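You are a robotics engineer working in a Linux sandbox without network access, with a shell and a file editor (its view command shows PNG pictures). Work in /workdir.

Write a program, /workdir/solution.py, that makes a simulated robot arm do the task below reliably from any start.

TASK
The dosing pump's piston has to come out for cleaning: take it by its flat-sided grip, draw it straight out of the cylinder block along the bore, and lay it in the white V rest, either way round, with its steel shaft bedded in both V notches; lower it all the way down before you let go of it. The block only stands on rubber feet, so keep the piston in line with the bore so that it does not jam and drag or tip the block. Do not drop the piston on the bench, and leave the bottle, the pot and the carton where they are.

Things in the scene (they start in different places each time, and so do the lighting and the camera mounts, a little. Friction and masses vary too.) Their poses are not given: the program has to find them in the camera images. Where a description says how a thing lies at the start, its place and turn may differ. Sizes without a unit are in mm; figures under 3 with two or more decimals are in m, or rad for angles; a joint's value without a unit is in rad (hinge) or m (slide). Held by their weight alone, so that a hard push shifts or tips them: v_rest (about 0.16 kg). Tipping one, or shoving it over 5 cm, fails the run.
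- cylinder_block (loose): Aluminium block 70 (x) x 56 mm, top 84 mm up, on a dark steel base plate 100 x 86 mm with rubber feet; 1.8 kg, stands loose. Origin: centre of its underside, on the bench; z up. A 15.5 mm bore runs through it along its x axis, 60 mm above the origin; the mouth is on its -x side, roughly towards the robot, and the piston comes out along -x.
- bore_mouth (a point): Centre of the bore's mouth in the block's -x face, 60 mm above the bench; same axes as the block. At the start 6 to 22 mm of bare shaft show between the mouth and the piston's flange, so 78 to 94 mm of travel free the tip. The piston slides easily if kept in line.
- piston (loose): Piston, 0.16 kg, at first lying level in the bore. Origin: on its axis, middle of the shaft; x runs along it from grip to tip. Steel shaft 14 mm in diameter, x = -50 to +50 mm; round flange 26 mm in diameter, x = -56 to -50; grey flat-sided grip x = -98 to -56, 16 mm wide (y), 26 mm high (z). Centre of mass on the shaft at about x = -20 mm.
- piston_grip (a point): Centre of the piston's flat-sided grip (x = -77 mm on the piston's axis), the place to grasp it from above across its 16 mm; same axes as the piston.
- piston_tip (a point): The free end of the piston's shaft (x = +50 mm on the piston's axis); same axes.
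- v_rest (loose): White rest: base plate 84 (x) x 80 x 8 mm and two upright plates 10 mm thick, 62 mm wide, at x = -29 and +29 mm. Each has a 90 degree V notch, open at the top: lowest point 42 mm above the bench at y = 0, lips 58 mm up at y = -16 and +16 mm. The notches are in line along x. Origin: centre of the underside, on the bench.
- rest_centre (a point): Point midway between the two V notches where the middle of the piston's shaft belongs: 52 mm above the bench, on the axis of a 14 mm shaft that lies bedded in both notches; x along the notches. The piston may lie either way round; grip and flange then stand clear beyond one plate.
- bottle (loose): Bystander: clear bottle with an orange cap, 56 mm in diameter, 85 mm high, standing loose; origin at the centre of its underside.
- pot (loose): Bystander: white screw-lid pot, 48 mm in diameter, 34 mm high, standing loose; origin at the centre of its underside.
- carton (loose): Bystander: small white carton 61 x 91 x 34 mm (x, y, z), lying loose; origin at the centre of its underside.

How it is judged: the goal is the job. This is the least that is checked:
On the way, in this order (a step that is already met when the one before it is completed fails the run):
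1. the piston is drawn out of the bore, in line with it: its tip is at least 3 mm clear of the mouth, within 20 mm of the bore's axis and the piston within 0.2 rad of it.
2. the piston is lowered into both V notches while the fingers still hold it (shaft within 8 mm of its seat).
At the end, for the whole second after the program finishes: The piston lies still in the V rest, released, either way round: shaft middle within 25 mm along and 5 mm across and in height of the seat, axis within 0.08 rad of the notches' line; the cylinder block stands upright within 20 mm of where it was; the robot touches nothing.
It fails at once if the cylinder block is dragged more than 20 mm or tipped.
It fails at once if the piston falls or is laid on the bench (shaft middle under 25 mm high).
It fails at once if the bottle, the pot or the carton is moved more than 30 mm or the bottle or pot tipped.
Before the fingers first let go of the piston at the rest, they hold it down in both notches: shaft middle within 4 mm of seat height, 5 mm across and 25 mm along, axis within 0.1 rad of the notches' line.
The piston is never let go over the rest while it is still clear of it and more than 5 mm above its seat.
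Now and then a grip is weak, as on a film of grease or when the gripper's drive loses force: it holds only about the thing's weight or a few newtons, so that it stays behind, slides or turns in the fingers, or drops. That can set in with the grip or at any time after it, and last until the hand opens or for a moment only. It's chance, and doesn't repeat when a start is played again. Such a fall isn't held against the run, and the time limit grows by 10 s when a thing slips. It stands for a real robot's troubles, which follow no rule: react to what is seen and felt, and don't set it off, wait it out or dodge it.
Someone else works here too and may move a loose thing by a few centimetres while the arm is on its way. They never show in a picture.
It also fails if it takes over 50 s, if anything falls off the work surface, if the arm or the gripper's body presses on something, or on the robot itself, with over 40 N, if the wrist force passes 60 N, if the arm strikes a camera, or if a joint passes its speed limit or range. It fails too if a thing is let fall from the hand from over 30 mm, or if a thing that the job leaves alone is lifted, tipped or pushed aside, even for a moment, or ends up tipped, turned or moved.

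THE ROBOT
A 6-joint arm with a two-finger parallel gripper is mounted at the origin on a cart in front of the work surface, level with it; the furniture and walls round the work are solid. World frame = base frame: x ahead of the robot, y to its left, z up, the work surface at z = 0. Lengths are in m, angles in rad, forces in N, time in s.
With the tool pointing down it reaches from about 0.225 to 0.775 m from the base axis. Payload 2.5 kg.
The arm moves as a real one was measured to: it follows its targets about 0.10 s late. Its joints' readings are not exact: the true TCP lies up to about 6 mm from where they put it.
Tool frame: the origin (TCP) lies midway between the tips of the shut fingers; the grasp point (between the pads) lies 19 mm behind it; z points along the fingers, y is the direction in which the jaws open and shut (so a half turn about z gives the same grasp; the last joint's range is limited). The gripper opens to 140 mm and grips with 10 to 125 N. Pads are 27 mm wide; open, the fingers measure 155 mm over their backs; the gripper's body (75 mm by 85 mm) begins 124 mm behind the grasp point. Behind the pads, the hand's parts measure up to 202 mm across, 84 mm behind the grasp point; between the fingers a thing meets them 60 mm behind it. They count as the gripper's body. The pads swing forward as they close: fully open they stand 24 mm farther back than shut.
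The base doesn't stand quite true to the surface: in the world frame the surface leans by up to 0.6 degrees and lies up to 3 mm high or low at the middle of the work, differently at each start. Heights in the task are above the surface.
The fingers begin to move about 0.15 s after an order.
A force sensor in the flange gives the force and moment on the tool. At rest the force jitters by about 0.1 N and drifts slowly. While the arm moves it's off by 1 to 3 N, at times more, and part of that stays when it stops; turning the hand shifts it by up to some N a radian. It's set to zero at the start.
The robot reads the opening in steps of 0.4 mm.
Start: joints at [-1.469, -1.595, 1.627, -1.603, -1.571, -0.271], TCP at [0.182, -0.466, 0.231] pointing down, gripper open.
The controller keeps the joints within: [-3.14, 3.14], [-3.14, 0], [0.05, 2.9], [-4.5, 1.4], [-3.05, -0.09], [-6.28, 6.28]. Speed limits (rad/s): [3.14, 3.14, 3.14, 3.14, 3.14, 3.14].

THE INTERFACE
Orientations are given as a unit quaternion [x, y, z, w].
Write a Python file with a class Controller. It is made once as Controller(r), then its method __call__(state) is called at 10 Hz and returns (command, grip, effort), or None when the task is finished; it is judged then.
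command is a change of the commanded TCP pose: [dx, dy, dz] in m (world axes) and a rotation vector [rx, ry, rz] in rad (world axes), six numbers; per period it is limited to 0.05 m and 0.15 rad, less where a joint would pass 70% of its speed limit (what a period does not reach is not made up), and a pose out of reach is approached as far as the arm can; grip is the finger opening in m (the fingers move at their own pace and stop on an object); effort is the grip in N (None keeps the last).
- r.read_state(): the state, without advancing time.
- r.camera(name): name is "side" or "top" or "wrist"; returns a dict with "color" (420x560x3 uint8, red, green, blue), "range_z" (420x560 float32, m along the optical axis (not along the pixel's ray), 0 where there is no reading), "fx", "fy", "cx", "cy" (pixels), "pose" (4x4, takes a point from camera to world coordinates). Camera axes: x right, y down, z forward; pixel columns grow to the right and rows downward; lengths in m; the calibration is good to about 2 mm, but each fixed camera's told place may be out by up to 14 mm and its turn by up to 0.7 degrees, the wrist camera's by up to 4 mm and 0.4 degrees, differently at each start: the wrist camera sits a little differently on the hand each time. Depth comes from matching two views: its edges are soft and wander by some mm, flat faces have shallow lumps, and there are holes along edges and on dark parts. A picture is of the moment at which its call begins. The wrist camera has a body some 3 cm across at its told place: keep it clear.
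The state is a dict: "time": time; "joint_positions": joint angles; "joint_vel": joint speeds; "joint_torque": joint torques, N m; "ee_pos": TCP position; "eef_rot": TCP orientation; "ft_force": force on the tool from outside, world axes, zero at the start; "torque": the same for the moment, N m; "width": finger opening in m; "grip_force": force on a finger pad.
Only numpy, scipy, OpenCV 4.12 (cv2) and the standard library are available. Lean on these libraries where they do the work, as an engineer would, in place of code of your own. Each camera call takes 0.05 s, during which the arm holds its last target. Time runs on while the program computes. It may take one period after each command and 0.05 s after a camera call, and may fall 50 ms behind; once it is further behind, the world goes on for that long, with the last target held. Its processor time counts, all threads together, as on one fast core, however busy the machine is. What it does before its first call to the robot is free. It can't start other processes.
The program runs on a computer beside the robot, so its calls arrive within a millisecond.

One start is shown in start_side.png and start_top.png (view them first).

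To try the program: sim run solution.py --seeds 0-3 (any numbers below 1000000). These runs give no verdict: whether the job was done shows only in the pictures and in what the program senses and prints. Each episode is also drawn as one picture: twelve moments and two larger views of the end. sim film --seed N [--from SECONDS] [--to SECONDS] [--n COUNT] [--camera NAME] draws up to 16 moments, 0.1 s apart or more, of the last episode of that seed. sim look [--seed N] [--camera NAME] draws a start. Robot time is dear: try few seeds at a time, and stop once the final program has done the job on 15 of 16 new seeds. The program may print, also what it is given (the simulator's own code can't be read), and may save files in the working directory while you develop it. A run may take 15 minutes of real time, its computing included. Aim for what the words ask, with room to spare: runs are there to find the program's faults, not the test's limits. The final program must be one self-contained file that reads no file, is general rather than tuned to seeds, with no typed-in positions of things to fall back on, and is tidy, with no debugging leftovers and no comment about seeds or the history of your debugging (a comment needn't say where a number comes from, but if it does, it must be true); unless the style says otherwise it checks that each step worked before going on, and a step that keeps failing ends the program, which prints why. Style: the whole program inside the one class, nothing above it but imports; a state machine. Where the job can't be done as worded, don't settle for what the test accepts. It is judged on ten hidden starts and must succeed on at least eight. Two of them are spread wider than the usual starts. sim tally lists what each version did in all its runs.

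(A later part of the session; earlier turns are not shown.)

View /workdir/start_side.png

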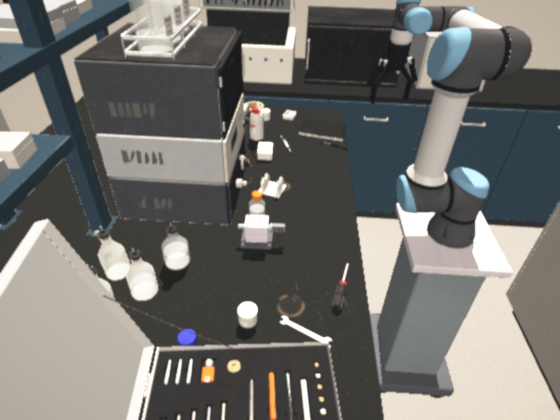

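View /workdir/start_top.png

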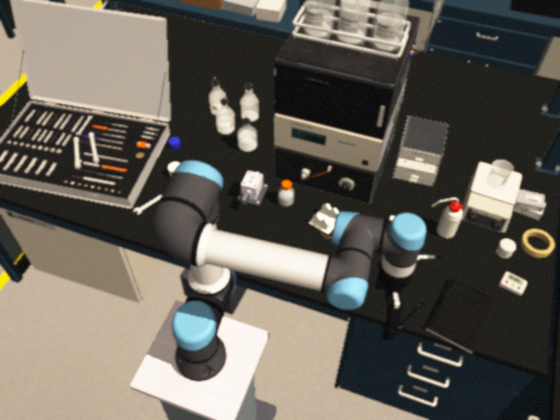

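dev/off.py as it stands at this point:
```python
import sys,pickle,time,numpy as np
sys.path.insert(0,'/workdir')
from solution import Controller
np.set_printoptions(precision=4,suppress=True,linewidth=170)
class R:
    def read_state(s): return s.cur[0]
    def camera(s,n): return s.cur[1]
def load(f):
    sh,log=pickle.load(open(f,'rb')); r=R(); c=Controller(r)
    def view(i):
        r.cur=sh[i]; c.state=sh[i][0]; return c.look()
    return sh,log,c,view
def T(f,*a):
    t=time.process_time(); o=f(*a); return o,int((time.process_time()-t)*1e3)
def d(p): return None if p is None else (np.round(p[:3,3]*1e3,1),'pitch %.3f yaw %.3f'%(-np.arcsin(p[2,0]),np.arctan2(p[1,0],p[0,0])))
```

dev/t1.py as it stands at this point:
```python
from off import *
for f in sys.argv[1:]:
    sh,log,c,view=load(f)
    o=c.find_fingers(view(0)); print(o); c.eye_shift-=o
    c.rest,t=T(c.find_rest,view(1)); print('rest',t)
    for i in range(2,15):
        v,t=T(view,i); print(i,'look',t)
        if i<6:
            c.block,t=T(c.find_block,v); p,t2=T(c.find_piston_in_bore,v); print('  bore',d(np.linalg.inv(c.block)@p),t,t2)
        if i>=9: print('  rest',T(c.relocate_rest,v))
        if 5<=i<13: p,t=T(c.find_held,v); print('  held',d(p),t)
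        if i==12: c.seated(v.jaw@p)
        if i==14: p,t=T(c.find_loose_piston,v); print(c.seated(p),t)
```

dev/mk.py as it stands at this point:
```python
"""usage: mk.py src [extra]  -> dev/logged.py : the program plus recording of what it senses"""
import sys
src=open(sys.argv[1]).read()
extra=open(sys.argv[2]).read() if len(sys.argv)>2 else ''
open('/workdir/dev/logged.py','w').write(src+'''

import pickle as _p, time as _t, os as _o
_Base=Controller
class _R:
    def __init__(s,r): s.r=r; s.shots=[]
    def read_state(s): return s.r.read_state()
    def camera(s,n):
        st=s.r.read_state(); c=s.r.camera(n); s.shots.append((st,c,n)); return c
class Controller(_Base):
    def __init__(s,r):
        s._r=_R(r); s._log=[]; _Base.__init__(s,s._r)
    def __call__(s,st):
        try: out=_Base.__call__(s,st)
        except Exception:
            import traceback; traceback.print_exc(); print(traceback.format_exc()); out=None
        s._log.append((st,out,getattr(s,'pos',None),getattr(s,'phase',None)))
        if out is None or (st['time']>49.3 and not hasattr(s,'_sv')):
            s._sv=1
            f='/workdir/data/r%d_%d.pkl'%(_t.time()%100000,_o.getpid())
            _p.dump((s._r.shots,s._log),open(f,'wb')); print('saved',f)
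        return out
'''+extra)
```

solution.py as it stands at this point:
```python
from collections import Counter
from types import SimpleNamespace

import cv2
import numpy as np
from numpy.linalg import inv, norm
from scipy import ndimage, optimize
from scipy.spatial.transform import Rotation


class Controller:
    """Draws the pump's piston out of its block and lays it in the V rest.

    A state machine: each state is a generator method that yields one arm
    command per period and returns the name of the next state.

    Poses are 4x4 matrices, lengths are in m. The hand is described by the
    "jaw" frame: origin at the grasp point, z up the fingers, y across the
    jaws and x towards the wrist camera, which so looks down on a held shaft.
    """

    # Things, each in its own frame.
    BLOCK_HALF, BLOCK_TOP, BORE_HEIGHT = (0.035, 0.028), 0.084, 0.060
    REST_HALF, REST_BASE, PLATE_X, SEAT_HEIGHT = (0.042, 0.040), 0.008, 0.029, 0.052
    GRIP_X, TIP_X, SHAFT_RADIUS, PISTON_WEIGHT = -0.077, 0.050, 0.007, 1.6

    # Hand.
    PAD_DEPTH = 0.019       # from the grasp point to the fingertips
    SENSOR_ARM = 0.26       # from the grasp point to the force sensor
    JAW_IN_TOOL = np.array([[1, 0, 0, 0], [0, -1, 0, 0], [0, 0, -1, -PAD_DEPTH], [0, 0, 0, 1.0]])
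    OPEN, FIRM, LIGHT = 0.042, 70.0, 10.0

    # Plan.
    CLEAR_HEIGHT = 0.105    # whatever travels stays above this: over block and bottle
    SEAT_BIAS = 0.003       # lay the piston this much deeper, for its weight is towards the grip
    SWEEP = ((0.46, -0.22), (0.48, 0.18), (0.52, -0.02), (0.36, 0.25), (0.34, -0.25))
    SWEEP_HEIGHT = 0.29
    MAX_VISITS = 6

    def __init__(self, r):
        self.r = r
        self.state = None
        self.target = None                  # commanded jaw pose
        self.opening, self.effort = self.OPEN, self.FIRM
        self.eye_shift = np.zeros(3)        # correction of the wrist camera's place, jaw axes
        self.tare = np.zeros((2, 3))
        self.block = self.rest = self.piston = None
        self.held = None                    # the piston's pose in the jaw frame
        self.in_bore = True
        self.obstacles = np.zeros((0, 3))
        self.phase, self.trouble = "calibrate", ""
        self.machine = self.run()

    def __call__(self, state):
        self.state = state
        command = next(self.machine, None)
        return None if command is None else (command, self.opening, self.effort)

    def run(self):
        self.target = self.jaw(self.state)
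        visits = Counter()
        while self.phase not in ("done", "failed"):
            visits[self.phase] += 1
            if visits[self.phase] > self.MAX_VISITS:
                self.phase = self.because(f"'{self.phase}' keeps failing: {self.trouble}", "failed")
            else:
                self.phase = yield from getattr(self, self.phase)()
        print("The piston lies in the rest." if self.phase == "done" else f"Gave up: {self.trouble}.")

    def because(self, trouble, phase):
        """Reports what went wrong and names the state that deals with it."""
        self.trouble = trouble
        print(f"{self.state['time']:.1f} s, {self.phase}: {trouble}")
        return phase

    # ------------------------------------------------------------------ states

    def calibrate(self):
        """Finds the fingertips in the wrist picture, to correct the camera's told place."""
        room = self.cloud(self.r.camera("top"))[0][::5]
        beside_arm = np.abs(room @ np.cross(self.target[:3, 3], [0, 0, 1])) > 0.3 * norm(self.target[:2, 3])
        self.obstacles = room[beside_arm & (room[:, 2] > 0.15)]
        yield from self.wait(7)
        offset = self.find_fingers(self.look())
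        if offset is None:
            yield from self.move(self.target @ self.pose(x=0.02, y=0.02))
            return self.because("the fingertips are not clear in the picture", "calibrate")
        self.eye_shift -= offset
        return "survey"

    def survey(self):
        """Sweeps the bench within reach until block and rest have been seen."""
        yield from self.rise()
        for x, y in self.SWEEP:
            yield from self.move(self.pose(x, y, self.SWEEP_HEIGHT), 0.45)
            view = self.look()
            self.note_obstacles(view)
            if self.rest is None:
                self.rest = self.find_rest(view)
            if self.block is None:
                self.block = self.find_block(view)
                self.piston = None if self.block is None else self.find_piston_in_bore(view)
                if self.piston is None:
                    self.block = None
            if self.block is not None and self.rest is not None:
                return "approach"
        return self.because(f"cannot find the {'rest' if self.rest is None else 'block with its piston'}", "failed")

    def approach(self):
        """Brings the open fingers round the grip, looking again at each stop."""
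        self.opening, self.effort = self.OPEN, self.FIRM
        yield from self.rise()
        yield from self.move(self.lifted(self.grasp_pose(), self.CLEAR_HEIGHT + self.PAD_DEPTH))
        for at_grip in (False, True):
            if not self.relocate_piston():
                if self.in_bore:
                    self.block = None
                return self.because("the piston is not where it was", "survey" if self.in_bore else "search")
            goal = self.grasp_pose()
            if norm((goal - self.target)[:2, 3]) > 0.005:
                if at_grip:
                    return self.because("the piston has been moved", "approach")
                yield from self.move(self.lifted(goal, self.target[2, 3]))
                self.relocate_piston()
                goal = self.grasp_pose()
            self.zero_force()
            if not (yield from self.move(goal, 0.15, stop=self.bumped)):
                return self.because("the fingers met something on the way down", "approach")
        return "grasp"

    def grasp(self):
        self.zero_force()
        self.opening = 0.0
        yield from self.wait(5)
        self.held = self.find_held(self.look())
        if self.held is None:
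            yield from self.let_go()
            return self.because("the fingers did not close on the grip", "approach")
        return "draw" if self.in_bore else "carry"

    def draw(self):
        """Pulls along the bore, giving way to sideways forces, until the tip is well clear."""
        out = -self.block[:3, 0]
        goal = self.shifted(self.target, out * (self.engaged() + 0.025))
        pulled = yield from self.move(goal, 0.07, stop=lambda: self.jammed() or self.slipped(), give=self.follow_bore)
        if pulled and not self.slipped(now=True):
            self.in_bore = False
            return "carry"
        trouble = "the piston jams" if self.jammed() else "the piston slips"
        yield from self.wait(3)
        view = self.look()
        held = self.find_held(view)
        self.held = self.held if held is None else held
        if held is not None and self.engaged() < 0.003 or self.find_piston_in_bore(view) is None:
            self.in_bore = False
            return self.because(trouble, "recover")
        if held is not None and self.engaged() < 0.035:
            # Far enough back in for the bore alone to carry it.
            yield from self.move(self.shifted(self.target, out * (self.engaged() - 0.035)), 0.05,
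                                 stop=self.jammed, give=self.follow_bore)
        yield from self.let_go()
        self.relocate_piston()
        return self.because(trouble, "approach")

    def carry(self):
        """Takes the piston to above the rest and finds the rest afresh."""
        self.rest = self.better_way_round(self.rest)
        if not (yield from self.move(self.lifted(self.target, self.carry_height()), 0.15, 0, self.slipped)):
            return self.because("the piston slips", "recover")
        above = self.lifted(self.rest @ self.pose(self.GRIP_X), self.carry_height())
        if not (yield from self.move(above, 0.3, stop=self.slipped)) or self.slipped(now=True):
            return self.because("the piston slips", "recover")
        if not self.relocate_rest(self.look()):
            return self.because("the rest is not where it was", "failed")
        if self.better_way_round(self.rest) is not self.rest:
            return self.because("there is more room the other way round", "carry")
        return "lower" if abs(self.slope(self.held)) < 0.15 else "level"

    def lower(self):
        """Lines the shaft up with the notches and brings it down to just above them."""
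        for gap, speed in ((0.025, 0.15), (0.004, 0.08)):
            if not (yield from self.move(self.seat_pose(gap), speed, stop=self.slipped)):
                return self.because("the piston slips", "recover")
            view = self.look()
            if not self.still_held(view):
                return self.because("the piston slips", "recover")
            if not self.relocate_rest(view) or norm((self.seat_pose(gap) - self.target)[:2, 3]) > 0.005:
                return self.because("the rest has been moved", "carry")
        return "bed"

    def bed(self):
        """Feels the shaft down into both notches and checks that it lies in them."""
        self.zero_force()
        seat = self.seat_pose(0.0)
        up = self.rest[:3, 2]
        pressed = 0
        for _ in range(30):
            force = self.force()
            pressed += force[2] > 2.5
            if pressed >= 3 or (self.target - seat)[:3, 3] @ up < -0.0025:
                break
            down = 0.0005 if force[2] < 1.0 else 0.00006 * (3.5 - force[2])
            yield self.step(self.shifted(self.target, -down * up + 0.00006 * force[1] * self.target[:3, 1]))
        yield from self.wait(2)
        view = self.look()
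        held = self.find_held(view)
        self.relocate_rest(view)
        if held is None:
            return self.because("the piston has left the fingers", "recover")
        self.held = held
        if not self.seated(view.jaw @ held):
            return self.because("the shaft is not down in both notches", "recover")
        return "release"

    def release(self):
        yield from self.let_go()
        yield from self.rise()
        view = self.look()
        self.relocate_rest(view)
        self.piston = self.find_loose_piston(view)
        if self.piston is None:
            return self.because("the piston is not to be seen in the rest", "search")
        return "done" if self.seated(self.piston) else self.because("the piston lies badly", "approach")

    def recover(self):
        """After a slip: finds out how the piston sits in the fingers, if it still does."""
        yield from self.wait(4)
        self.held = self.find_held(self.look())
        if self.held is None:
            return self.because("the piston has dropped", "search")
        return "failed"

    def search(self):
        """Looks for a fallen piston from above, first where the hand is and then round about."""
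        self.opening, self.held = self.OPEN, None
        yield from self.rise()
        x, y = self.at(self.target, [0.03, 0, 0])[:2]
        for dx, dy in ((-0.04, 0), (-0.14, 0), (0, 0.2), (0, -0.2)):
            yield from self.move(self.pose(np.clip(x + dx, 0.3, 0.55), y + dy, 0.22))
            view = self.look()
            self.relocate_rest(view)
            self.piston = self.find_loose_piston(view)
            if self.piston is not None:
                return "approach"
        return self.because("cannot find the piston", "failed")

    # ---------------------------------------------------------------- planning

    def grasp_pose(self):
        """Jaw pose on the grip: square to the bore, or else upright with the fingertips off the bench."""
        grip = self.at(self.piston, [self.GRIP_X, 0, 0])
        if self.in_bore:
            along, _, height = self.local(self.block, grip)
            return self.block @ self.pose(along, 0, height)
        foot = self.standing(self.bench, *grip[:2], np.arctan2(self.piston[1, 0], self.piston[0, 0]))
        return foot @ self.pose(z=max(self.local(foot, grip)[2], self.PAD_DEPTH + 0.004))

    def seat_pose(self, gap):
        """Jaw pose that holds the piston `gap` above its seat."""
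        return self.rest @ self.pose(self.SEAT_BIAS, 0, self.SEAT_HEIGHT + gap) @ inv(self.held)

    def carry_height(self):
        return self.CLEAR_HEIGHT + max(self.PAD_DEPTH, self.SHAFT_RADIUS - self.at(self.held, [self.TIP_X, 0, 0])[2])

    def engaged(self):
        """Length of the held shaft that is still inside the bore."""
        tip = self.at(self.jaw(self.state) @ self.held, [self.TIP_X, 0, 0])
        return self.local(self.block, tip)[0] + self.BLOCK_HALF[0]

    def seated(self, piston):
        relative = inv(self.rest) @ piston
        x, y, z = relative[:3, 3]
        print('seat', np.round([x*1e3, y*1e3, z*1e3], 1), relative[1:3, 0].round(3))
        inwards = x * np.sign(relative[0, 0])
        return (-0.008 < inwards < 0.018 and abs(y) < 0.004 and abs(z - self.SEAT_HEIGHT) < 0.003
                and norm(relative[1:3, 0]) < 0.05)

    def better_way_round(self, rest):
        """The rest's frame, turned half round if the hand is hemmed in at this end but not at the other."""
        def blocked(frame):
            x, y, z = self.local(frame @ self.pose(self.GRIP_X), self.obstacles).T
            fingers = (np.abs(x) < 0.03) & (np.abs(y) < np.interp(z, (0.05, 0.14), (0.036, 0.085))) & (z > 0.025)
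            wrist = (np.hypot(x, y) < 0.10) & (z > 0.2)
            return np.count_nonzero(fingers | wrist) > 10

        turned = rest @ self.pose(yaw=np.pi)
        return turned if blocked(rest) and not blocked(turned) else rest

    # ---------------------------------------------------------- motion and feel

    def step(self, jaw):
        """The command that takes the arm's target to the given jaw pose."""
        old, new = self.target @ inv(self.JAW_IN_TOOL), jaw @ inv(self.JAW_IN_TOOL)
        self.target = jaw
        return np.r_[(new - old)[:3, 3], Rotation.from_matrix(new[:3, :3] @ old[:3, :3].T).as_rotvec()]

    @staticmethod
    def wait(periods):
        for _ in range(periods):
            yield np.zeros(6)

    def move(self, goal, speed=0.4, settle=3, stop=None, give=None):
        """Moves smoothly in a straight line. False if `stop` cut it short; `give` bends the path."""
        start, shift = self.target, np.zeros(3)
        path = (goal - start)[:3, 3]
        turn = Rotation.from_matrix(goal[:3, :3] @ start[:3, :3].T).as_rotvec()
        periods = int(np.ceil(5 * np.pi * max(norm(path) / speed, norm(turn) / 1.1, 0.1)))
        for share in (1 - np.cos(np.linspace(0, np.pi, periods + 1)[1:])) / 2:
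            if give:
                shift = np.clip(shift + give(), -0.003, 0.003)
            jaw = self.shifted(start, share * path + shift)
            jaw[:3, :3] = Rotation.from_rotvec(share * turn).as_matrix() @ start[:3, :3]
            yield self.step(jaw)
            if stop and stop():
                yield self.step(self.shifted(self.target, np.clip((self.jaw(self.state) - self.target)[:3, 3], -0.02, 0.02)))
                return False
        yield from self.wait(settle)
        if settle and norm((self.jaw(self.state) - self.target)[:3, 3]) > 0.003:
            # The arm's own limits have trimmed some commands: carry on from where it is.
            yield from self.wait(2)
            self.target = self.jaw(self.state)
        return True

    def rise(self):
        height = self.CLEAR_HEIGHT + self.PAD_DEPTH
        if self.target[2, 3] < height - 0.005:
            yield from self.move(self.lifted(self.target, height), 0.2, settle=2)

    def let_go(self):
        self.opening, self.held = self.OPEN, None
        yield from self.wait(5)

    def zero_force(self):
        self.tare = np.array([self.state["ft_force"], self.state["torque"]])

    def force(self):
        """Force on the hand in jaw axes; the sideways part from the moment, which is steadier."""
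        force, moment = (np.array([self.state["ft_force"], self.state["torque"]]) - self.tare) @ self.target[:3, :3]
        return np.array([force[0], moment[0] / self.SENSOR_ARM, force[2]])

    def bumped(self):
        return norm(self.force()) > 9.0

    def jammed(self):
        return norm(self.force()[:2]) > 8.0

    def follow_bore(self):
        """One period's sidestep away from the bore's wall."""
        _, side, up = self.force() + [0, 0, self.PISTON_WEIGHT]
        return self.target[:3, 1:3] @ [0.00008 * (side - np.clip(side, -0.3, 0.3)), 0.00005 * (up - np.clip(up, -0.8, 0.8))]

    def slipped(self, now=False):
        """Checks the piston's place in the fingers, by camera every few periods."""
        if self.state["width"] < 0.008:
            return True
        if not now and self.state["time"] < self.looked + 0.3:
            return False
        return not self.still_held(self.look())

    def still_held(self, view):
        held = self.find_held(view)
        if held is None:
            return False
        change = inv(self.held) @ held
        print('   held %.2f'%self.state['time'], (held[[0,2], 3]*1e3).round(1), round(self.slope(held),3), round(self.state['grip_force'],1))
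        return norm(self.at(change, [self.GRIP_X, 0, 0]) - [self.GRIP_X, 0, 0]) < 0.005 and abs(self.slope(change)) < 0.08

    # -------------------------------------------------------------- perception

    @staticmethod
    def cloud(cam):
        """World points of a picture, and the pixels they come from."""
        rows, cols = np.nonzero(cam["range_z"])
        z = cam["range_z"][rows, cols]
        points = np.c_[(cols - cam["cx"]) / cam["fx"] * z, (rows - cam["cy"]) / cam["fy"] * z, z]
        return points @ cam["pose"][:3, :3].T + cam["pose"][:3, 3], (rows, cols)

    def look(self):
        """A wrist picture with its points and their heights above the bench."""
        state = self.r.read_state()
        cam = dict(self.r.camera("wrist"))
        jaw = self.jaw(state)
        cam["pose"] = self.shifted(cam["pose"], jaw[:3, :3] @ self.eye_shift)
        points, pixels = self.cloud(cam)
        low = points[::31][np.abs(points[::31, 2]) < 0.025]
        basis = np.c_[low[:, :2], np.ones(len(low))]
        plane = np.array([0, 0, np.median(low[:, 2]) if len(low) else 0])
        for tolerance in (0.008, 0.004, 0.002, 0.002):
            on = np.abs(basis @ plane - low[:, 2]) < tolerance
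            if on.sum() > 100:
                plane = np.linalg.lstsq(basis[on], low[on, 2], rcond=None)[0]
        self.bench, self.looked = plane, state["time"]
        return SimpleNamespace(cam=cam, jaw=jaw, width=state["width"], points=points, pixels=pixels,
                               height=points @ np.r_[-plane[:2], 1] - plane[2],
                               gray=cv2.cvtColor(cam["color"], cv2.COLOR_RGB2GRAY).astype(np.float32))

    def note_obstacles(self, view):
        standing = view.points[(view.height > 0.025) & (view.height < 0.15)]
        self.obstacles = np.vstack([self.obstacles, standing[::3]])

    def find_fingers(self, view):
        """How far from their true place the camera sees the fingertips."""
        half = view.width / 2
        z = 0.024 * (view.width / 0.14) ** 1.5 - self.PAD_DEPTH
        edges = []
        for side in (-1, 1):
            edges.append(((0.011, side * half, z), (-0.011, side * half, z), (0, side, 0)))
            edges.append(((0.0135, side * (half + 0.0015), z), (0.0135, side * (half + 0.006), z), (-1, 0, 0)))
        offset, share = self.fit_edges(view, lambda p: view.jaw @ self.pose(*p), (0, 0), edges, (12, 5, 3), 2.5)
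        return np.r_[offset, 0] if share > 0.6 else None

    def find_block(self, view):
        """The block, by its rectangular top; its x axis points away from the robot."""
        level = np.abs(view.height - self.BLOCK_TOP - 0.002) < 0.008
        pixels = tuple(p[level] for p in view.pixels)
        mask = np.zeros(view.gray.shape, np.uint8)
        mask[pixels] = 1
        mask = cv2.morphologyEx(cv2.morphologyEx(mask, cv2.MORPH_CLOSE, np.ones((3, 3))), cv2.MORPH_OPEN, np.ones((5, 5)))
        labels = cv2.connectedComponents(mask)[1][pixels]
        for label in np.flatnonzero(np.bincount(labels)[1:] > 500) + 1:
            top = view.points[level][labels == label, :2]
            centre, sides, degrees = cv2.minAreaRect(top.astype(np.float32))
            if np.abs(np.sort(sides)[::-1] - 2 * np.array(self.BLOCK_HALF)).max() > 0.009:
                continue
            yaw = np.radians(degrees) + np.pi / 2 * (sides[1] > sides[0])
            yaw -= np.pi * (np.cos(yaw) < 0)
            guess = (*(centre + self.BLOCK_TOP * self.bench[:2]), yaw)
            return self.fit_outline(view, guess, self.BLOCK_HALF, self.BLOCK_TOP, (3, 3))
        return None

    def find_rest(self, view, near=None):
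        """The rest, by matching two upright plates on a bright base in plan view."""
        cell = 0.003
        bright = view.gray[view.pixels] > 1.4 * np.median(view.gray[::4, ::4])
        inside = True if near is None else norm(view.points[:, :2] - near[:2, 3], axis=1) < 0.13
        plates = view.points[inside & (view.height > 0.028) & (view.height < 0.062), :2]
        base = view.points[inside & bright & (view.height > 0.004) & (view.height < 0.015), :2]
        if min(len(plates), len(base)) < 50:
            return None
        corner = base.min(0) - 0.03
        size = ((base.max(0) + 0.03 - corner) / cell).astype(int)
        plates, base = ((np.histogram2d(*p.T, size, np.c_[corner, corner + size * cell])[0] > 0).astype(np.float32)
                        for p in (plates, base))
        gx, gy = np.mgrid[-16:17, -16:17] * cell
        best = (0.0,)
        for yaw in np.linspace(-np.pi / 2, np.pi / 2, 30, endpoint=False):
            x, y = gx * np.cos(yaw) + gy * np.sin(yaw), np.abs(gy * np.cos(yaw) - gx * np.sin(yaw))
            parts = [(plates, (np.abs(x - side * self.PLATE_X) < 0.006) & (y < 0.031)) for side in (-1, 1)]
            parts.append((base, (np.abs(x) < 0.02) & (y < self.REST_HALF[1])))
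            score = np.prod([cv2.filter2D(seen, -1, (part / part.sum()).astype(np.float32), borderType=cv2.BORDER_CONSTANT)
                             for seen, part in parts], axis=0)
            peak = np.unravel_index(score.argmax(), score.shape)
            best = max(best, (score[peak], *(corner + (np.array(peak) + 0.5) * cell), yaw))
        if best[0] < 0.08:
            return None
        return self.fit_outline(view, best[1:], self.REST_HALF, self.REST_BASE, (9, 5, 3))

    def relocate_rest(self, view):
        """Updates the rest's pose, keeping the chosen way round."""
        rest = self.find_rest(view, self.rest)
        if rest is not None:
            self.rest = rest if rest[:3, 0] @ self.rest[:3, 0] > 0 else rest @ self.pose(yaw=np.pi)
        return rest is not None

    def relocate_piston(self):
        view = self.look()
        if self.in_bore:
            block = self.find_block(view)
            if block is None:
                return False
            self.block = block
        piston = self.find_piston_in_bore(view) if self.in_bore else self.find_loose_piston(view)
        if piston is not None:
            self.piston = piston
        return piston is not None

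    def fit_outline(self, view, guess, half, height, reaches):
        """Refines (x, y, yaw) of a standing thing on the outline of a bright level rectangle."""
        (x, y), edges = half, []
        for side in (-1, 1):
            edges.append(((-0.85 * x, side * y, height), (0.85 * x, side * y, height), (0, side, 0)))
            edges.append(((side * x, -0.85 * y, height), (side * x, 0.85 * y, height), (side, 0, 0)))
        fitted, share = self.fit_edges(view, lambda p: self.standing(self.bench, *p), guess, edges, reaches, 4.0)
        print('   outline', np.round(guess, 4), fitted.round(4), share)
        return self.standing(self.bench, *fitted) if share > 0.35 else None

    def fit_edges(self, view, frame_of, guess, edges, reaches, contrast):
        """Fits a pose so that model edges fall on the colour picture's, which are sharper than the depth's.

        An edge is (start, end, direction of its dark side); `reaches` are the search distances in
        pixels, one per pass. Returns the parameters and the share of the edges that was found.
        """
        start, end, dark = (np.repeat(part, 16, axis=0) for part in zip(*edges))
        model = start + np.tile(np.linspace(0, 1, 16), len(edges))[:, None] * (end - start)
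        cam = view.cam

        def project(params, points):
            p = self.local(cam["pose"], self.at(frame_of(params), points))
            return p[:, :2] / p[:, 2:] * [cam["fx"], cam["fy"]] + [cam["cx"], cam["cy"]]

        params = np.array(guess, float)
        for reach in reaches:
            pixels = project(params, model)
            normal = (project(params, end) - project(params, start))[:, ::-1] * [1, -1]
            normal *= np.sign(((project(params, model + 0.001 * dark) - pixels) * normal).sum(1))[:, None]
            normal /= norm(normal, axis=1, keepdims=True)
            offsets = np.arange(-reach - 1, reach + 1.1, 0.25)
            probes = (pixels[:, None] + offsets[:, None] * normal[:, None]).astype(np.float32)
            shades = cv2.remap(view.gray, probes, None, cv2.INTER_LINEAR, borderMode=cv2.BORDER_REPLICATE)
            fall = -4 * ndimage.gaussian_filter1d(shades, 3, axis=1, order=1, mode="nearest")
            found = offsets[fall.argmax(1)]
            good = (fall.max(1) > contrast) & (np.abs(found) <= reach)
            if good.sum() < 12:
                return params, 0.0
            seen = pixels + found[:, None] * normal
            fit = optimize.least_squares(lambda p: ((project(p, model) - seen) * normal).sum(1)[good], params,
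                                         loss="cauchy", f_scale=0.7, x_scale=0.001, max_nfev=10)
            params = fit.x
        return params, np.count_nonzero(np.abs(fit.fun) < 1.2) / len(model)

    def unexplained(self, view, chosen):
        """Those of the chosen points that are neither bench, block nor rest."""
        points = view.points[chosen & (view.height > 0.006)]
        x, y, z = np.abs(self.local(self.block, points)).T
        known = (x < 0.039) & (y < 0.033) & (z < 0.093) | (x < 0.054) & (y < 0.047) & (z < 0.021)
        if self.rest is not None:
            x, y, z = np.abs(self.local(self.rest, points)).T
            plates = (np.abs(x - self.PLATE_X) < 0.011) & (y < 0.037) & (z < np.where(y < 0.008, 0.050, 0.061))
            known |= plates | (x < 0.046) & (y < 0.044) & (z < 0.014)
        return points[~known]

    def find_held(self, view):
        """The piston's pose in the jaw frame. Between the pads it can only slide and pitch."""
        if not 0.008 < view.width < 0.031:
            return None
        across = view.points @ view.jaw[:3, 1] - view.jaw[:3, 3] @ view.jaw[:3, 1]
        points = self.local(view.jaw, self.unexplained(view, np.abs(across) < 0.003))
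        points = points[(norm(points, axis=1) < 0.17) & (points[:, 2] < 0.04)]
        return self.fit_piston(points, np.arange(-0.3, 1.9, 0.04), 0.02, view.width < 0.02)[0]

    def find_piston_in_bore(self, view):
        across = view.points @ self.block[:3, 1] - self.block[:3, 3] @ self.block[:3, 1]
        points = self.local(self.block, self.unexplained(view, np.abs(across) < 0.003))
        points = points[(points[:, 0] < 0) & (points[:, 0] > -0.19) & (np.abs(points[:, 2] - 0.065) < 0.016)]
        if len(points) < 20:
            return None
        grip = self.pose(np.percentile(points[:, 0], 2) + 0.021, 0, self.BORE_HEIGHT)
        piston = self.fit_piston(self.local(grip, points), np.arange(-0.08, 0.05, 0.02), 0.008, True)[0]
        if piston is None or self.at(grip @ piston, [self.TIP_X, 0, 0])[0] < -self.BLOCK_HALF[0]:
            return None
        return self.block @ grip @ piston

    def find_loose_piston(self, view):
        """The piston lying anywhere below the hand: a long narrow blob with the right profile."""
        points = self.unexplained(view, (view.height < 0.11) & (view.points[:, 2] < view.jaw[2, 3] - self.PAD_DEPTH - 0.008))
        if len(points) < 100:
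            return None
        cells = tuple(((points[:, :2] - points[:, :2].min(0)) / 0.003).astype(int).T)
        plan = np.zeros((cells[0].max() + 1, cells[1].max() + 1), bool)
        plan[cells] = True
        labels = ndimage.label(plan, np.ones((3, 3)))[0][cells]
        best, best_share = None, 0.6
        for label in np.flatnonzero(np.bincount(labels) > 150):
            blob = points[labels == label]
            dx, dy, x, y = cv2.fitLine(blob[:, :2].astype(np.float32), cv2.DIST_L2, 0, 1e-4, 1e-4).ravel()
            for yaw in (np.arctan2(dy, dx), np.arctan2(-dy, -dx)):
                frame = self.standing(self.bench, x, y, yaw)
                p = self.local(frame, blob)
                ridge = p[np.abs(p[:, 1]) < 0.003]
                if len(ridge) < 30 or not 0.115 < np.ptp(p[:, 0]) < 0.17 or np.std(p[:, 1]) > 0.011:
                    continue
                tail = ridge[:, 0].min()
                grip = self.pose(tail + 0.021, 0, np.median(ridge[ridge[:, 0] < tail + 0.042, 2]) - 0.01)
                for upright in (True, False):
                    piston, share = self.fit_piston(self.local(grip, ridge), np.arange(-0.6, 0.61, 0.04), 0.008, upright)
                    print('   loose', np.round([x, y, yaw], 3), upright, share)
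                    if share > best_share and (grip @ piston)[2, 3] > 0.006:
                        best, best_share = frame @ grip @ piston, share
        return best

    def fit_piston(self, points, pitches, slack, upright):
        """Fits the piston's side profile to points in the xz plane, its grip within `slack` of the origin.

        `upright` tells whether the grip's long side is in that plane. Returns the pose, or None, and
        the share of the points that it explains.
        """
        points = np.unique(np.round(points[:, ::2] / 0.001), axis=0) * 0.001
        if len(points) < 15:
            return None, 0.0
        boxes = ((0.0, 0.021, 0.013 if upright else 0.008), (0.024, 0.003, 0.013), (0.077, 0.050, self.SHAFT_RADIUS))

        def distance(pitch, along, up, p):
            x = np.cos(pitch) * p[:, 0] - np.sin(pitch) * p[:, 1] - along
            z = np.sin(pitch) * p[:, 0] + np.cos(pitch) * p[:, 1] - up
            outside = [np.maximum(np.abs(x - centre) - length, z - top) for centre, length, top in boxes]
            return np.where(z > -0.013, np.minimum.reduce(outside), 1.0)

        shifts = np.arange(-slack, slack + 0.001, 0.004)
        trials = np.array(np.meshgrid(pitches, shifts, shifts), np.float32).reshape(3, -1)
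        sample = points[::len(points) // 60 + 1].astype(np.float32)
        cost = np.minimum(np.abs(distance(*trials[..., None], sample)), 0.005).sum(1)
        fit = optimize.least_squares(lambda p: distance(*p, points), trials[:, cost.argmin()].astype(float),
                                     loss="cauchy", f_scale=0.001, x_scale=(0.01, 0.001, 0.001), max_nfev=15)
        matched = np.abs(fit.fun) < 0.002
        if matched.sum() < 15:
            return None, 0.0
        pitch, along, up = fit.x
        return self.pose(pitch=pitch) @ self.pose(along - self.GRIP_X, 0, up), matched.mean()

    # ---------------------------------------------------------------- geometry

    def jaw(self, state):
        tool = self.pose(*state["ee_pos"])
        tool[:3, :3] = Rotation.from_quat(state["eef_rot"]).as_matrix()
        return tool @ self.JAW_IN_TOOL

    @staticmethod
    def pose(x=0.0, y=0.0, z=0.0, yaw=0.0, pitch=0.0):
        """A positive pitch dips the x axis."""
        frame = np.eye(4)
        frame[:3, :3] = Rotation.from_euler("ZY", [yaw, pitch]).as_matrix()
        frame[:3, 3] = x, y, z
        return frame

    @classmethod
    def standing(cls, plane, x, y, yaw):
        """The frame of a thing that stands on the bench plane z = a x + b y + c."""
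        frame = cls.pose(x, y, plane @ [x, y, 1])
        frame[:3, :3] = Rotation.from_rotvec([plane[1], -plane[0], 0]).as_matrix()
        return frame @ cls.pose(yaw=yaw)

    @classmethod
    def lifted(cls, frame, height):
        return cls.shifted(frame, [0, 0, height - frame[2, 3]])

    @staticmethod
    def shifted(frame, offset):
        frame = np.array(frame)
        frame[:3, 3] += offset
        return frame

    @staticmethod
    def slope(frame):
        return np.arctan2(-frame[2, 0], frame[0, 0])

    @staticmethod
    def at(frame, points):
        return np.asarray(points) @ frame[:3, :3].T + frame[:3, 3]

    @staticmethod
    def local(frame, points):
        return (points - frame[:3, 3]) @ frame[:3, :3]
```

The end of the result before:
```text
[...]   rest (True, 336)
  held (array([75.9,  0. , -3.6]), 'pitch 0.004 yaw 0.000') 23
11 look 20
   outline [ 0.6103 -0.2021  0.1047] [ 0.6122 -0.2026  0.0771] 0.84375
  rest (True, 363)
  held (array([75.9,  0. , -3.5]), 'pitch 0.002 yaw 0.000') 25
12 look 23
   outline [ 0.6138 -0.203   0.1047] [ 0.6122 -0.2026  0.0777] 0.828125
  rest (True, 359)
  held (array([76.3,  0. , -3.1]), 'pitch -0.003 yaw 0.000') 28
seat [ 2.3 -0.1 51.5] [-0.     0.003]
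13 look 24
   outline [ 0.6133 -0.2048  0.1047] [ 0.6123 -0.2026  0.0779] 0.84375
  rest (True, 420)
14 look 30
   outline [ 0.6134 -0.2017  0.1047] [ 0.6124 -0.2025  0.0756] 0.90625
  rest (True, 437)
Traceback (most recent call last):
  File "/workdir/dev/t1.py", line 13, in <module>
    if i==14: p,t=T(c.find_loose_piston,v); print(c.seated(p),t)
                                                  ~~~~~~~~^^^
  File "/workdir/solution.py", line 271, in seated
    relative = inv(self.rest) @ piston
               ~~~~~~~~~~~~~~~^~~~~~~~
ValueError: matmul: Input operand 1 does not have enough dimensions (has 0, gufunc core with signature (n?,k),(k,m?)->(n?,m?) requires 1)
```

```bash
cd /workdir; cat > dev/t2.py <<'E'
from off import *
import cv2,cProfile,pstats
ims=[]
for f in sys.argv[1:]:
    sh,log,c,view=load(f)
    c.eye_shift-=c.find_fingers(view(0)); c.rest=c.find_rest(view(1)); c.block=c.find_block(view(3)); v=view(14)
    pr=cProfile.Profile(); pr.enable(); c.relocate_rest(v); pr.disable()
    p=c.local(c.rest,c.unexplained(v,(v.height<.11)&(v.points[:,2]<v.jaw[2,3]-.027)))
    im=np.zeros((700,700,3),np.uint8); p=p[(abs(p[:,:2])<.11).all(1)]; p=p[np.argsort(p[:,2])]
    col=cv2.applyColorMap(np.clip(p[:,2]/.07*255,0,255).astype(np.uint8)[:,None],cv2.COLORMAP_JET)[:,0]
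    for q,k in zip(p,col): cv2.circle(im,(int(350+q[0]*3000),int(350-q[1]*3000)),1,k.tolist(),-1); cv2.circle(im,(int(350+q[0]*3000),int(690-q[2]*3000)),0,(255,255,255),-1)
    ims.append(im)
pstats.Stats(pr).sort_stats('tottime').print_stats(5)
cv2.imwrite('pics/a.png',np.hstack(ims))
E
OMP_NUM_THREADS=1 python3 dev/t2.py data/r2259*.pkl
```

View /workdir/pics/a.png

```text
   outline [ 0.5969 -0.1916  0.1047] [ 0.5961 -0.1921  0.0795] 0.828125
   outline [ 0.5577  0.0306 -0.7768] [ 0.5579  0.0308 -0.7695] 0.59375
   outline [ 0.6134 -0.2017  0.1047] [ 0.6124 -0.2025  0.0756] 0.90625
   outline [ 0.5644 -0.0932  0.2094] [ 0.5637 -0.0964  0.2769] 0.734375
   outline [0.5724 0.2693 0.7801] [0.5724 0.269  0.7849] 0.984375
   outline [ 0.5667 -0.0991  0.3142] [ 0.5651 -0.0978  0.2728] 0.875
         9899 function calls (9880 primitive calls) in 0.288 seconds

   Ordered by: internal time
   List reduced from 306 to 5 due to restriction <5>

   ncalls  tottime  percall  cumtime  percall filename:lineno(function)
       90    0.238    0.003    0.238    0.003 {filter2D}
        1    0.012    0.012    0.288    0.288 /workdir/solution.py:431(find_rest)
      365    0.008    0.000    0.008    0.000 {method 'reduce' of 'numpy.ufunc' objects}
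      140    0.003    0.000    0.005    0.000 /workdir/solution.py:617(pose)
```

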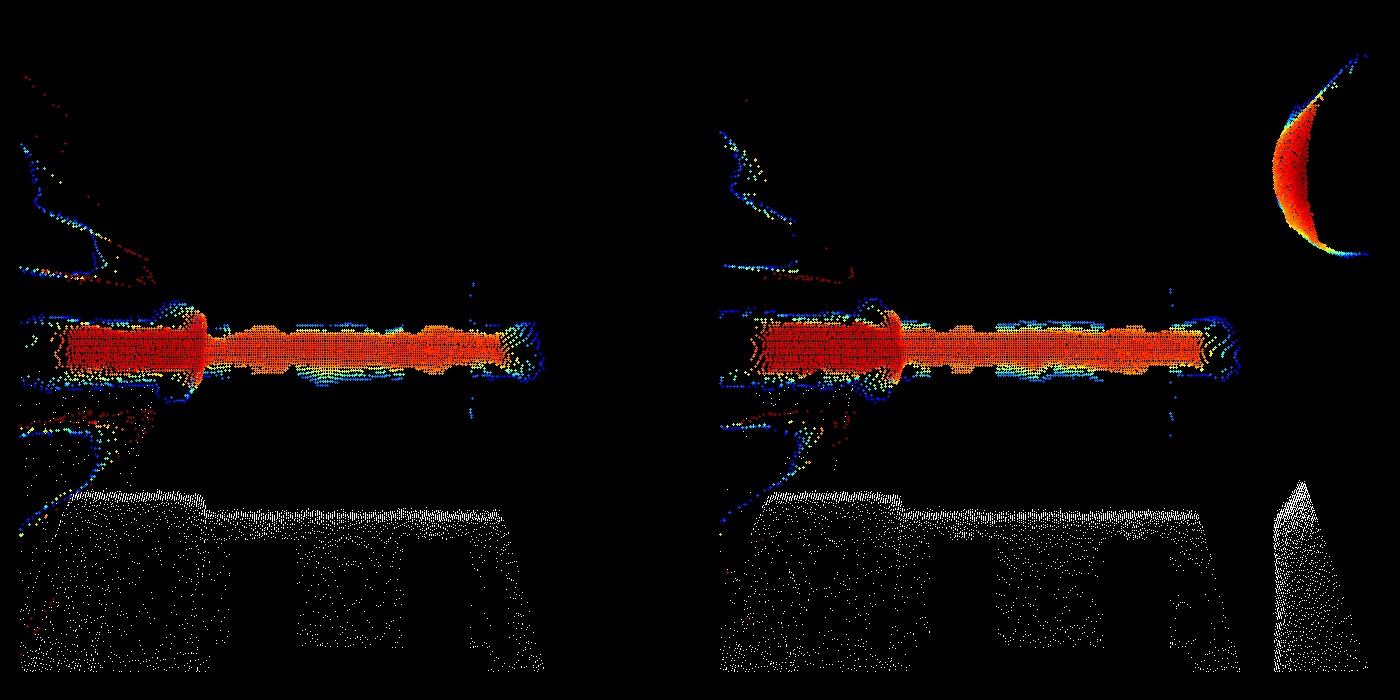

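```bash
cd /workdir; python3 - <<'E'
s=open('solution.py').read()
s=s.replace("from scipy import ndimage, optimize","from scipy import ndimage, optimize, signal")
s=s.replace("""            score = np.prod([cv2.filter2D(seen, -1, (part / part.sum()).astype(np.float32), borderType=cv2.BORDER_CONSTANT)
                             for seen, part in parts], axis=0)
""","""            score = np.prod([signal.correlate(seen, np.float32(part / part.sum()), "same", "fft")
                             for seen, part in parts], axis=0)
""")
s=s.replace("""        points = self.unexplained(view, (view.height < 0.11) & (view.points[:, 2] < view.jaw[2, 3] - self.PAD_DEPTH - 0.008))
""","""        depth = view.cam["range_z"]
        depth = np.where(depth > 0, depth, cv2.dilate(depth, np.ones((3, 3))))
        solid = cv2.morphologyEx(depth, cv2.MORPH_GRADIENT, np.ones((3, 3)))[view.pixels] < 0.012
        below_hand = view.points[:, 2] < view.jaw[2, 3] - self.PAD_DEPTH - 0.008
        points = self.unexplained(view, solid & below_hand & (view.height < 0.11))
""")
open('solution.py','w').write(s)
E
OMP_NUM_THREADS=1 python3 dev/t1.py data/r2259*.pkl | grep -v outline
```

```text
[-0.0031 -0.0015  0.    ]
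rest 166
2 look 20
  bore (array([ 4. ,  0. , 58.4]), 'pitch 0.007 yaw 0.000') 20 7
3 look 302
  bore (array([ 3.6,  0. , 60. ]), 'pitch 0.000 yaw 0.000') 17 5
4 look 344
  bore (array([ 1.9,  0. , 58.9]), 'pitch 0.003 yaw 0.000') 24 8
5 look 15
  bore (array([ 1.7,  0. , 59. ]), 'pitch -0.000 yaw -0.000') 23 8
  held (array([75.7,  0. , -3. ]), 'pitch -0.002 yaw 0.000') 20
6 look 165
  held (array([75.8,  0. , -3.6]), 'pitch 0.005 yaw 0.000') 17
7 look 19
  held (array([76. ,  0. , -3.5]), 'pitch 0.004 yaw 0.000') 19
8 look 212
  held (array([76. ,  0. , -3.5]), 'pitch 0.001 yaw 0.000') 20
9 look 16
  rest (True, 50)
  held (array([75.8,  0. , -3.5]), 'pitch 0.004 yaw 0.000') 18
10 look 19
  rest (True, 55)
  held (array([75.9,  0. , -3.6]), 'pitch 0.004 yaw 0.000') 17
11 look 15
  rest (True, 57)
  held (array([75.9,  0. , -3.5]), 'pitch 0.002 yaw 0.000') 17
12 look 14
  rest (True, 52)
  held (array([76.3,  0. , -3.1]), 'pitch -0.003 yaw 0.000') 19
seat [ 2.3 -0.1 51.5] [-0.     0.003]
13 look 16
  rest (True, 55)
14 look 17
  rest (True, 56)
   loose [ 0.591 -0.204  0.075] True 0.9468302658486708
   loose [ 0.591 -0.204  0.075] False 0.7361963190184049
   loose [ 0.591 -0.204 -3.067] True 0.7350597609561753
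   loose [ 0.591 -0.204 -3.067] False 0.6852589641434262
seat [ 1.4 -0.4 51.3] [-0.001 -0.004]
True 51
[-0.0021  0.0021  0.    ]
rest 139
2 look 21
  bore (array([-0.7, -0. , 58. ]), 'pitch 0.011 yaw -0.000') 15 8
3 look 16
  bore (array([-3. , -0. , 58.5]), 'pitch 0.007 yaw -0.000') 16 9
4 look 16
  bore (array([-1.9,  0. , 58.6]), 'pitch 0.006 yaw 0.000') 17 8
5 look 17
  bore (array([-1.8,  0. , 58.6]), 'pitch 0.004 yaw -0.000') 19 8
  held (array([74.7,  0. , -3.2]), 'pitch -0.001 yaw 0.000') 18
6 look 16
  held (array([74.9,  0. , -3.6]), 'pitch 0.003 yaw 0.000') 20
7 look 16
  held (array([75.9,  0. , -3.7]), 'pitch 0.005 yaw 0.000') 20
8 look 20
  held (array([75.1,  0. , -3.7]), 'pitch 0.003 yaw 0.000') 25
9 look 16
  rest (True, 58)
  held (array([75.3,  0. , -3.7]), 'pitch 0.005 yaw 0.000') 21
10 look 16
  rest (True, 55)
  held (array([75. ,  0. , -3.7]), 'pitch 0.005 yaw 0.000') 19
11 look 172
  rest (True, 64)
  held (array([74.9,  0. , -3.7]), 'pitch 0.004 yaw 0.000') 20
12 look 18
  rest (True, 64)
  held (array([75.1,  0. , -3.2]), 'pitch -0.003 yaw 0.000') 20
seat [ 1.2 -0.  51.4] [0.001 0.003]
13 look 18
  rest (True, 68)
14 look 19
  rest (True, 46)
   loose [ 0.543 -0.104  0.27 ] True 0.93
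   loose [ 0.543 -0.104  0.27 ] False 0.742
   loose [ 0.543 -0.104 -2.871] True 0.7379032258064516
   loose [ 0.543 -0.104 -2.871] False 0.6895161290322581
seat [-0.  -0.4 51.2] [-0.003 -0.003]
True 34
```

```bash
cd /workdir; python3 - <<'E'
s=open('solution.py').read()
s=s.replace("""        rows, cols = np.nonzero(cam["range_z"])
        z = cam["range_z"][rows, cols]
        points = np.c_[(cols - cam["cx"]) / cam["fx"] * z, (rows - cam["cy"]) / cam["fy"] * z, z]
        return points @ cam["pose"][:3, :3].T + cam["pose"][:3, 3], (rows, cols)
""","""        depth = cam["range_z"]
        rows, cols = np.indices(depth.shape, np.float32, sparse=True)
        points = np.dstack([np.float32((cols - cam["cx"]) / cam["fx"]) * depth,
                            np.float32((rows - cam["cy"]) / cam["fy"]) * depth, depth])
        pixels = np.flatnonzero(depth)
        return cv2.transform(points, cam["pose"][:3]).reshape(-1, 3).take(pixels, axis=0), pixels
""")
s=s.replace('"""World points of a picture, and the pixels they come from."""','"""World points of a picture, and the flat indices of their pixels."""')
s=s.replace("height=points @ np.r_[-plane[:2], 1] - plane[2],","height=points @ np.float32([*-plane[:2], 1]) - np.float32(plane[2]),")
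s=s.replace("pixels = tuple(p[level] for p in view.pixels)","pixels = view.pixels[level]").replace("mask[pixels] = 1","mask.flat[pixels] = 1").replace("cv2.connectedComponents(mask)[1][pixels]","cv2.connectedComponents(mask)[1].take(pixels)")
s=s.replace("view.gray[view.pixels]","view.gray.take(view.pixels)").replace("np.ones((3, 3)))[view.pixels]","np.ones((3, 3))).take(view.pixels)")
s=s.replace("""        across = view.points @ view.jaw[:3, 1] - view.jaw[:3, 3] @ view.jaw[:3, 1]
        points = self.local(view.jaw, self.unexplained(view, np.abs(across) < 0.003))
""","""        points = self.section(view, view.jaw)
""")
s=s.replace("""        across = view.points @ self.block[:3, 1] - self.block[:3, 3] @ self.block[:3, 1]
        points = self.local(self.block, self.unexplained(view, np.abs(across) < 0.003))
""","""        points = self.section(view, self.block)
""")
s=s.replace("""    def find_held(self""","""    def section(self, view, frame):
        \"\"\"The unexplained points in a frame's xz plane, in that frame.\"\"\"
        across = view.points @ np.float32(frame[:3, 1]) - np.float32(frame[:3, 3] @ frame[:3, 1])
        return self.local(frame, self.unexplained(view, np.abs(across) < 0.003))

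    def find_held(self""")
open('solution.py','w').write(s)
E
OMP_NUM_THREADS=1 python3 dev/t1.py data/r22590*.pkl | grep -v outline | head -20
cat > dev/obs.py <<'E'
    def show(s,tag):
        h=s.find_held(s.look()); print('OBS',tag,'%.2f'%s.state['time'],None if h is None else (np.round(s.at(h,[-.077,0,0])*1e3,1),round(s.slope(h),3)),s.state['width'],round(s.state['grip_force'],1),s.state['ee_pos'].round(3))
    def recover(s):
        for i in range(3):
            s.show('still'); yield from s.wait(2)
        if s.state['width']<.008: return 'search'
        for i in range(6):
            yield from s.move(s.shifted(s.target,[0,0,.025]),.1); s.show('lift')
            if s.state['width']<.008: return 'search'
        for i in range(3):
            yield from s.move(s.target@s.pose(pitch=-.1),.1); s.show('tilt')
        for i in range(5):
            yield from s.wait(5); s.show('still')
        return 'search' if s.state['width']<.008 else 'failed'
E
python3 dev/mk.py solution.py dev/obs.py; sim run dev/logged.py --seeds 3-6 > out.txt; grep -v -e '   held' -e '   loose' out.txt
```

```text
[-0.0031 -0.0015  0.    ]
rest 146
2 look 9
  bore (array([ 4. ,  0. , 58.4]), 'pitch 0.007 yaw 0.000') 18 5
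3 look 51
  bore (array([ 3.6,  0. , 60. ]), 'pitch 0.000 yaw -0.000') 15 4
4 look 23
  bore (array([ 1.9,  0. , 58.9]), 'pitch 0.003 yaw -0.000') 19 6
5 look 7
  bore (array([ 1.7, -0. , 59. ]), 'pitch -0.000 yaw -0.000') 19 7
  held (array([75.7,  0. , -3. ]), 'pitch -0.002 yaw 0.000') 42
6 look 7
  held (array([75.8,  0. , -3.6]), 'pitch 0.005 yaw 0.000') 29
7 look 7
  held (array([76. ,  0. , -3.5]), 'pitch 0.004 yaw 0.000') 28
8 look 9
  held (array([76. ,  0. , -3.5]), 'pitch 0.001 yaw 0.000') 16
9 look 7
  rest (True, 40)
  held (array([75.8,  0. , -3.5]), 'pitch 0.004 yaw 0.000') 18
seed 3: ran (21.6 s, 0.5 s of it while the program computed)
  peaks (forces smoothed over 0.04 s; joint_speed as a share of its limit): {'wrist_N': 3.77, 'joint_speed': 0.3}; upsets: ['v_rest was moved 25 mm at 13.6 s']
  printed:
       outline [ 0.6152 -0.1299 -0.2094] [ 0.6147 -0.1297 -0.1748] 0.796875
       outline [0.5808 0.3266 0.5055] [0.5808 0.3261 0.519 ] 0.9375
       outline [0.5833 0.324  0.5211] [0.5827 0.324  0.5247] 0.96875
       outline [0.5836 0.3236 0.5361] [0.5831 0.3233 0.5265] 0.9375
       outline [ 0.6048 -0.1106 -0.2094] [ 0.6036 -0.1115 -0.184 ] 0.875
       outline [ 0.6046 -0.111  -0.2094] [ 0.6038 -0.1116 -0.184 ] 0.828125
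       outline [ 0.6042 -0.1115 -0.2094] [ 0.6038 -0.1117 -0.1824] 0.78125
       outline [ 0.6049 -0.1117 -0.2094] [ 0.6039 -0.1117 -0.185 ] 0.796875
    seat [ 2.5 -0.1 51.2] [ 0.001 -0.002]
       outline [ 0.603  -0.1115 -0.2094] [ 0.6036 -0.1111 -0.1847] 0.90625
    seat [ 3.3 -0.5 51.2] [ 0.003 -0.002]
    The piston lies in the rest.
    saved /workdir/data/r23279_1348.pkl
seed 4: ran (20.95 s, 0.35 s of it while the program computed)
  peaks (forces smoothed over 0.04 s; joint_speed as a share of its limit): {'wrist_N': 3.73, 'joint_speed': 0.5}
  printed:
       outline [ 0.5472 -0.0448  0.4189] [ 0.5443 -0.047   0.4289] 0.578125
       outline [ 0.6565  0.1013 -0.4761] [ 0.6563  0.1009 -0.4643] 0.703125
       outline [ 0.6565  0.099  -0.4545] [ 0.6565  0.0987 -0.4636] 0.921875
       outline [ 0.6573  0.0982 -0.4762] [ 0.6566  0.098  -0.4701] 0.875
       outline [ 0.5474 -0.0475  0.4189] [ 0.5469 -0.0478  0.4267] 0.84375
       outline [ 0.5472 -0.0488  0.4189] [ 0.5469 -0.0481  0.4244] 0.796875
       outline [ 0.548  -0.0482  0.4189] [ 0.547  -0.0483  0.4241] 0.765625
       outline [ 0.5478 -0.0493  0.4189] [ 0.5469 -0.0481  0.426 ] 0.765625
    seat [ 3.4 -0.2 51.5] [-0.002 -0.   ]
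       outline [ 0.5478 -0.0468  0.4189] [ 0.5468 -0.0477  0.4272] 0.90625
    seat [ 3.7 -0.4 51.5] [-0.    -0.002]
    The piston lies in the rest.
    saved /workdir/data/r23284_1351.pkl
seed 5: ran (23.17 s, 0.38 s of it while the program computed)
  peaks (forces smoothed over 0.04 s; joint_speed as a share of its limit): {'wrist_N': 5.57, 'joint_speed': 0.3}
  printed:
       outline [ 0.5863 -0.2532  0.3142] [ 0.5864 -0.2535  0.3215] 0.96875
       outline [ 0.5849  0.2875 -0.2235] [ 0.585   0.2872 -0.2259] 0.84375
       outline [ 0.587   0.2865 -0.205 ] [ 0.5866  0.2862 -0.2091] 0.9375
       outline [ 0.5871  0.2858 -0.2118] [ 0.5866  0.2858 -0.2107] 0.9375
       outline [ 0.5866 -0.2557  0.3142] [ 0.5857 -0.2553  0.3204] 0.875
       outline [ 0.5864 -0.2547  0.3142] [ 0.586  -0.2553  0.3232] 0.828125
       outline [ 0.5855 -0.2545  0.3142] [ 0.5859 -0.2553  0.3222] 0.765625
       outline [ 0.5859 -0.2547  0.3142] [ 0.5859 -0.2553  0.3234] 0.78125
    seat [ 3.7  0.2 51.2] [-0.     0.001]
       outline [ 0.5867 -0.2567  0.3142] [ 0.5858 -0.2551  0.3217] 0.90625
    seat [ 2.8 -0.6 51. ] [ 0.001 -0.005]
    The piston lies in the rest.
    saved /workdir/data/r23288_1349.pkl
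seed 6: ran (20.28 s, 0.33 s of it while the program computed)
  peaks (forces smoothed over 0.04 s; joint_speed as a share of its limit): {'wrist_N': 20.27, 'joint_speed': 0.3}
  printed:
       outline [ 0.5099 -0.0835 -0.4189] [ 0.5098 -0.0862 -0.4314] 0.515625
       outline [ 0.6546  0.1614 -0.1729] [ 0.6539  0.1608 -0.2079] 0.71875
       outline [ 0.6551  0.1578 -0.215 ] [ 0.6548  0.1573 -0.2128] 0.796875
       outline [ 0.6546  0.1575 -0.2142] [ 0.6545  0.1576 -0.2172] 0.46875
       outline [ 0.5135 -0.0847 -0.4189] [ 0.512  -0.0868 -0.4243] 0.8125
       outline [ 0.5121 -0.088  -0.4189] [ 0.5119 -0.0872 -0.4272] 0.84375
       outline [ 0.513  -0.0878 -0.4189] [ 0.5117 -0.0871 -0.4208] 0.78125
       outline [ 0.5134 -0.088  -0.4189] [ 0.5121 -0.0871 -0.4251] 0.8125
    seat [ 4.1 -0.3 51.4] [-0.002 -0.005]
       outline [ 0.5131 -0.086  -0.4189] [ 0.5124 -0.0867 -0.422 ] 0.90625
    seat [ 2.1  0.3 51.7] [-0.    -0.004]
    The piston lies in the rest.
    saved /workdir/data/r23287_1353.pkl
seed 3 drawn, picture: /workdir/pics/film_8_3.png
seed 4 drawn, picture: /workdir/pics/film_8_4.png
seed 5 drawn, picture: /workdir/pics/film_8_5.png
seed 6 drawn, picture: /workdir/pics/film_8_6.png
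4 run
```

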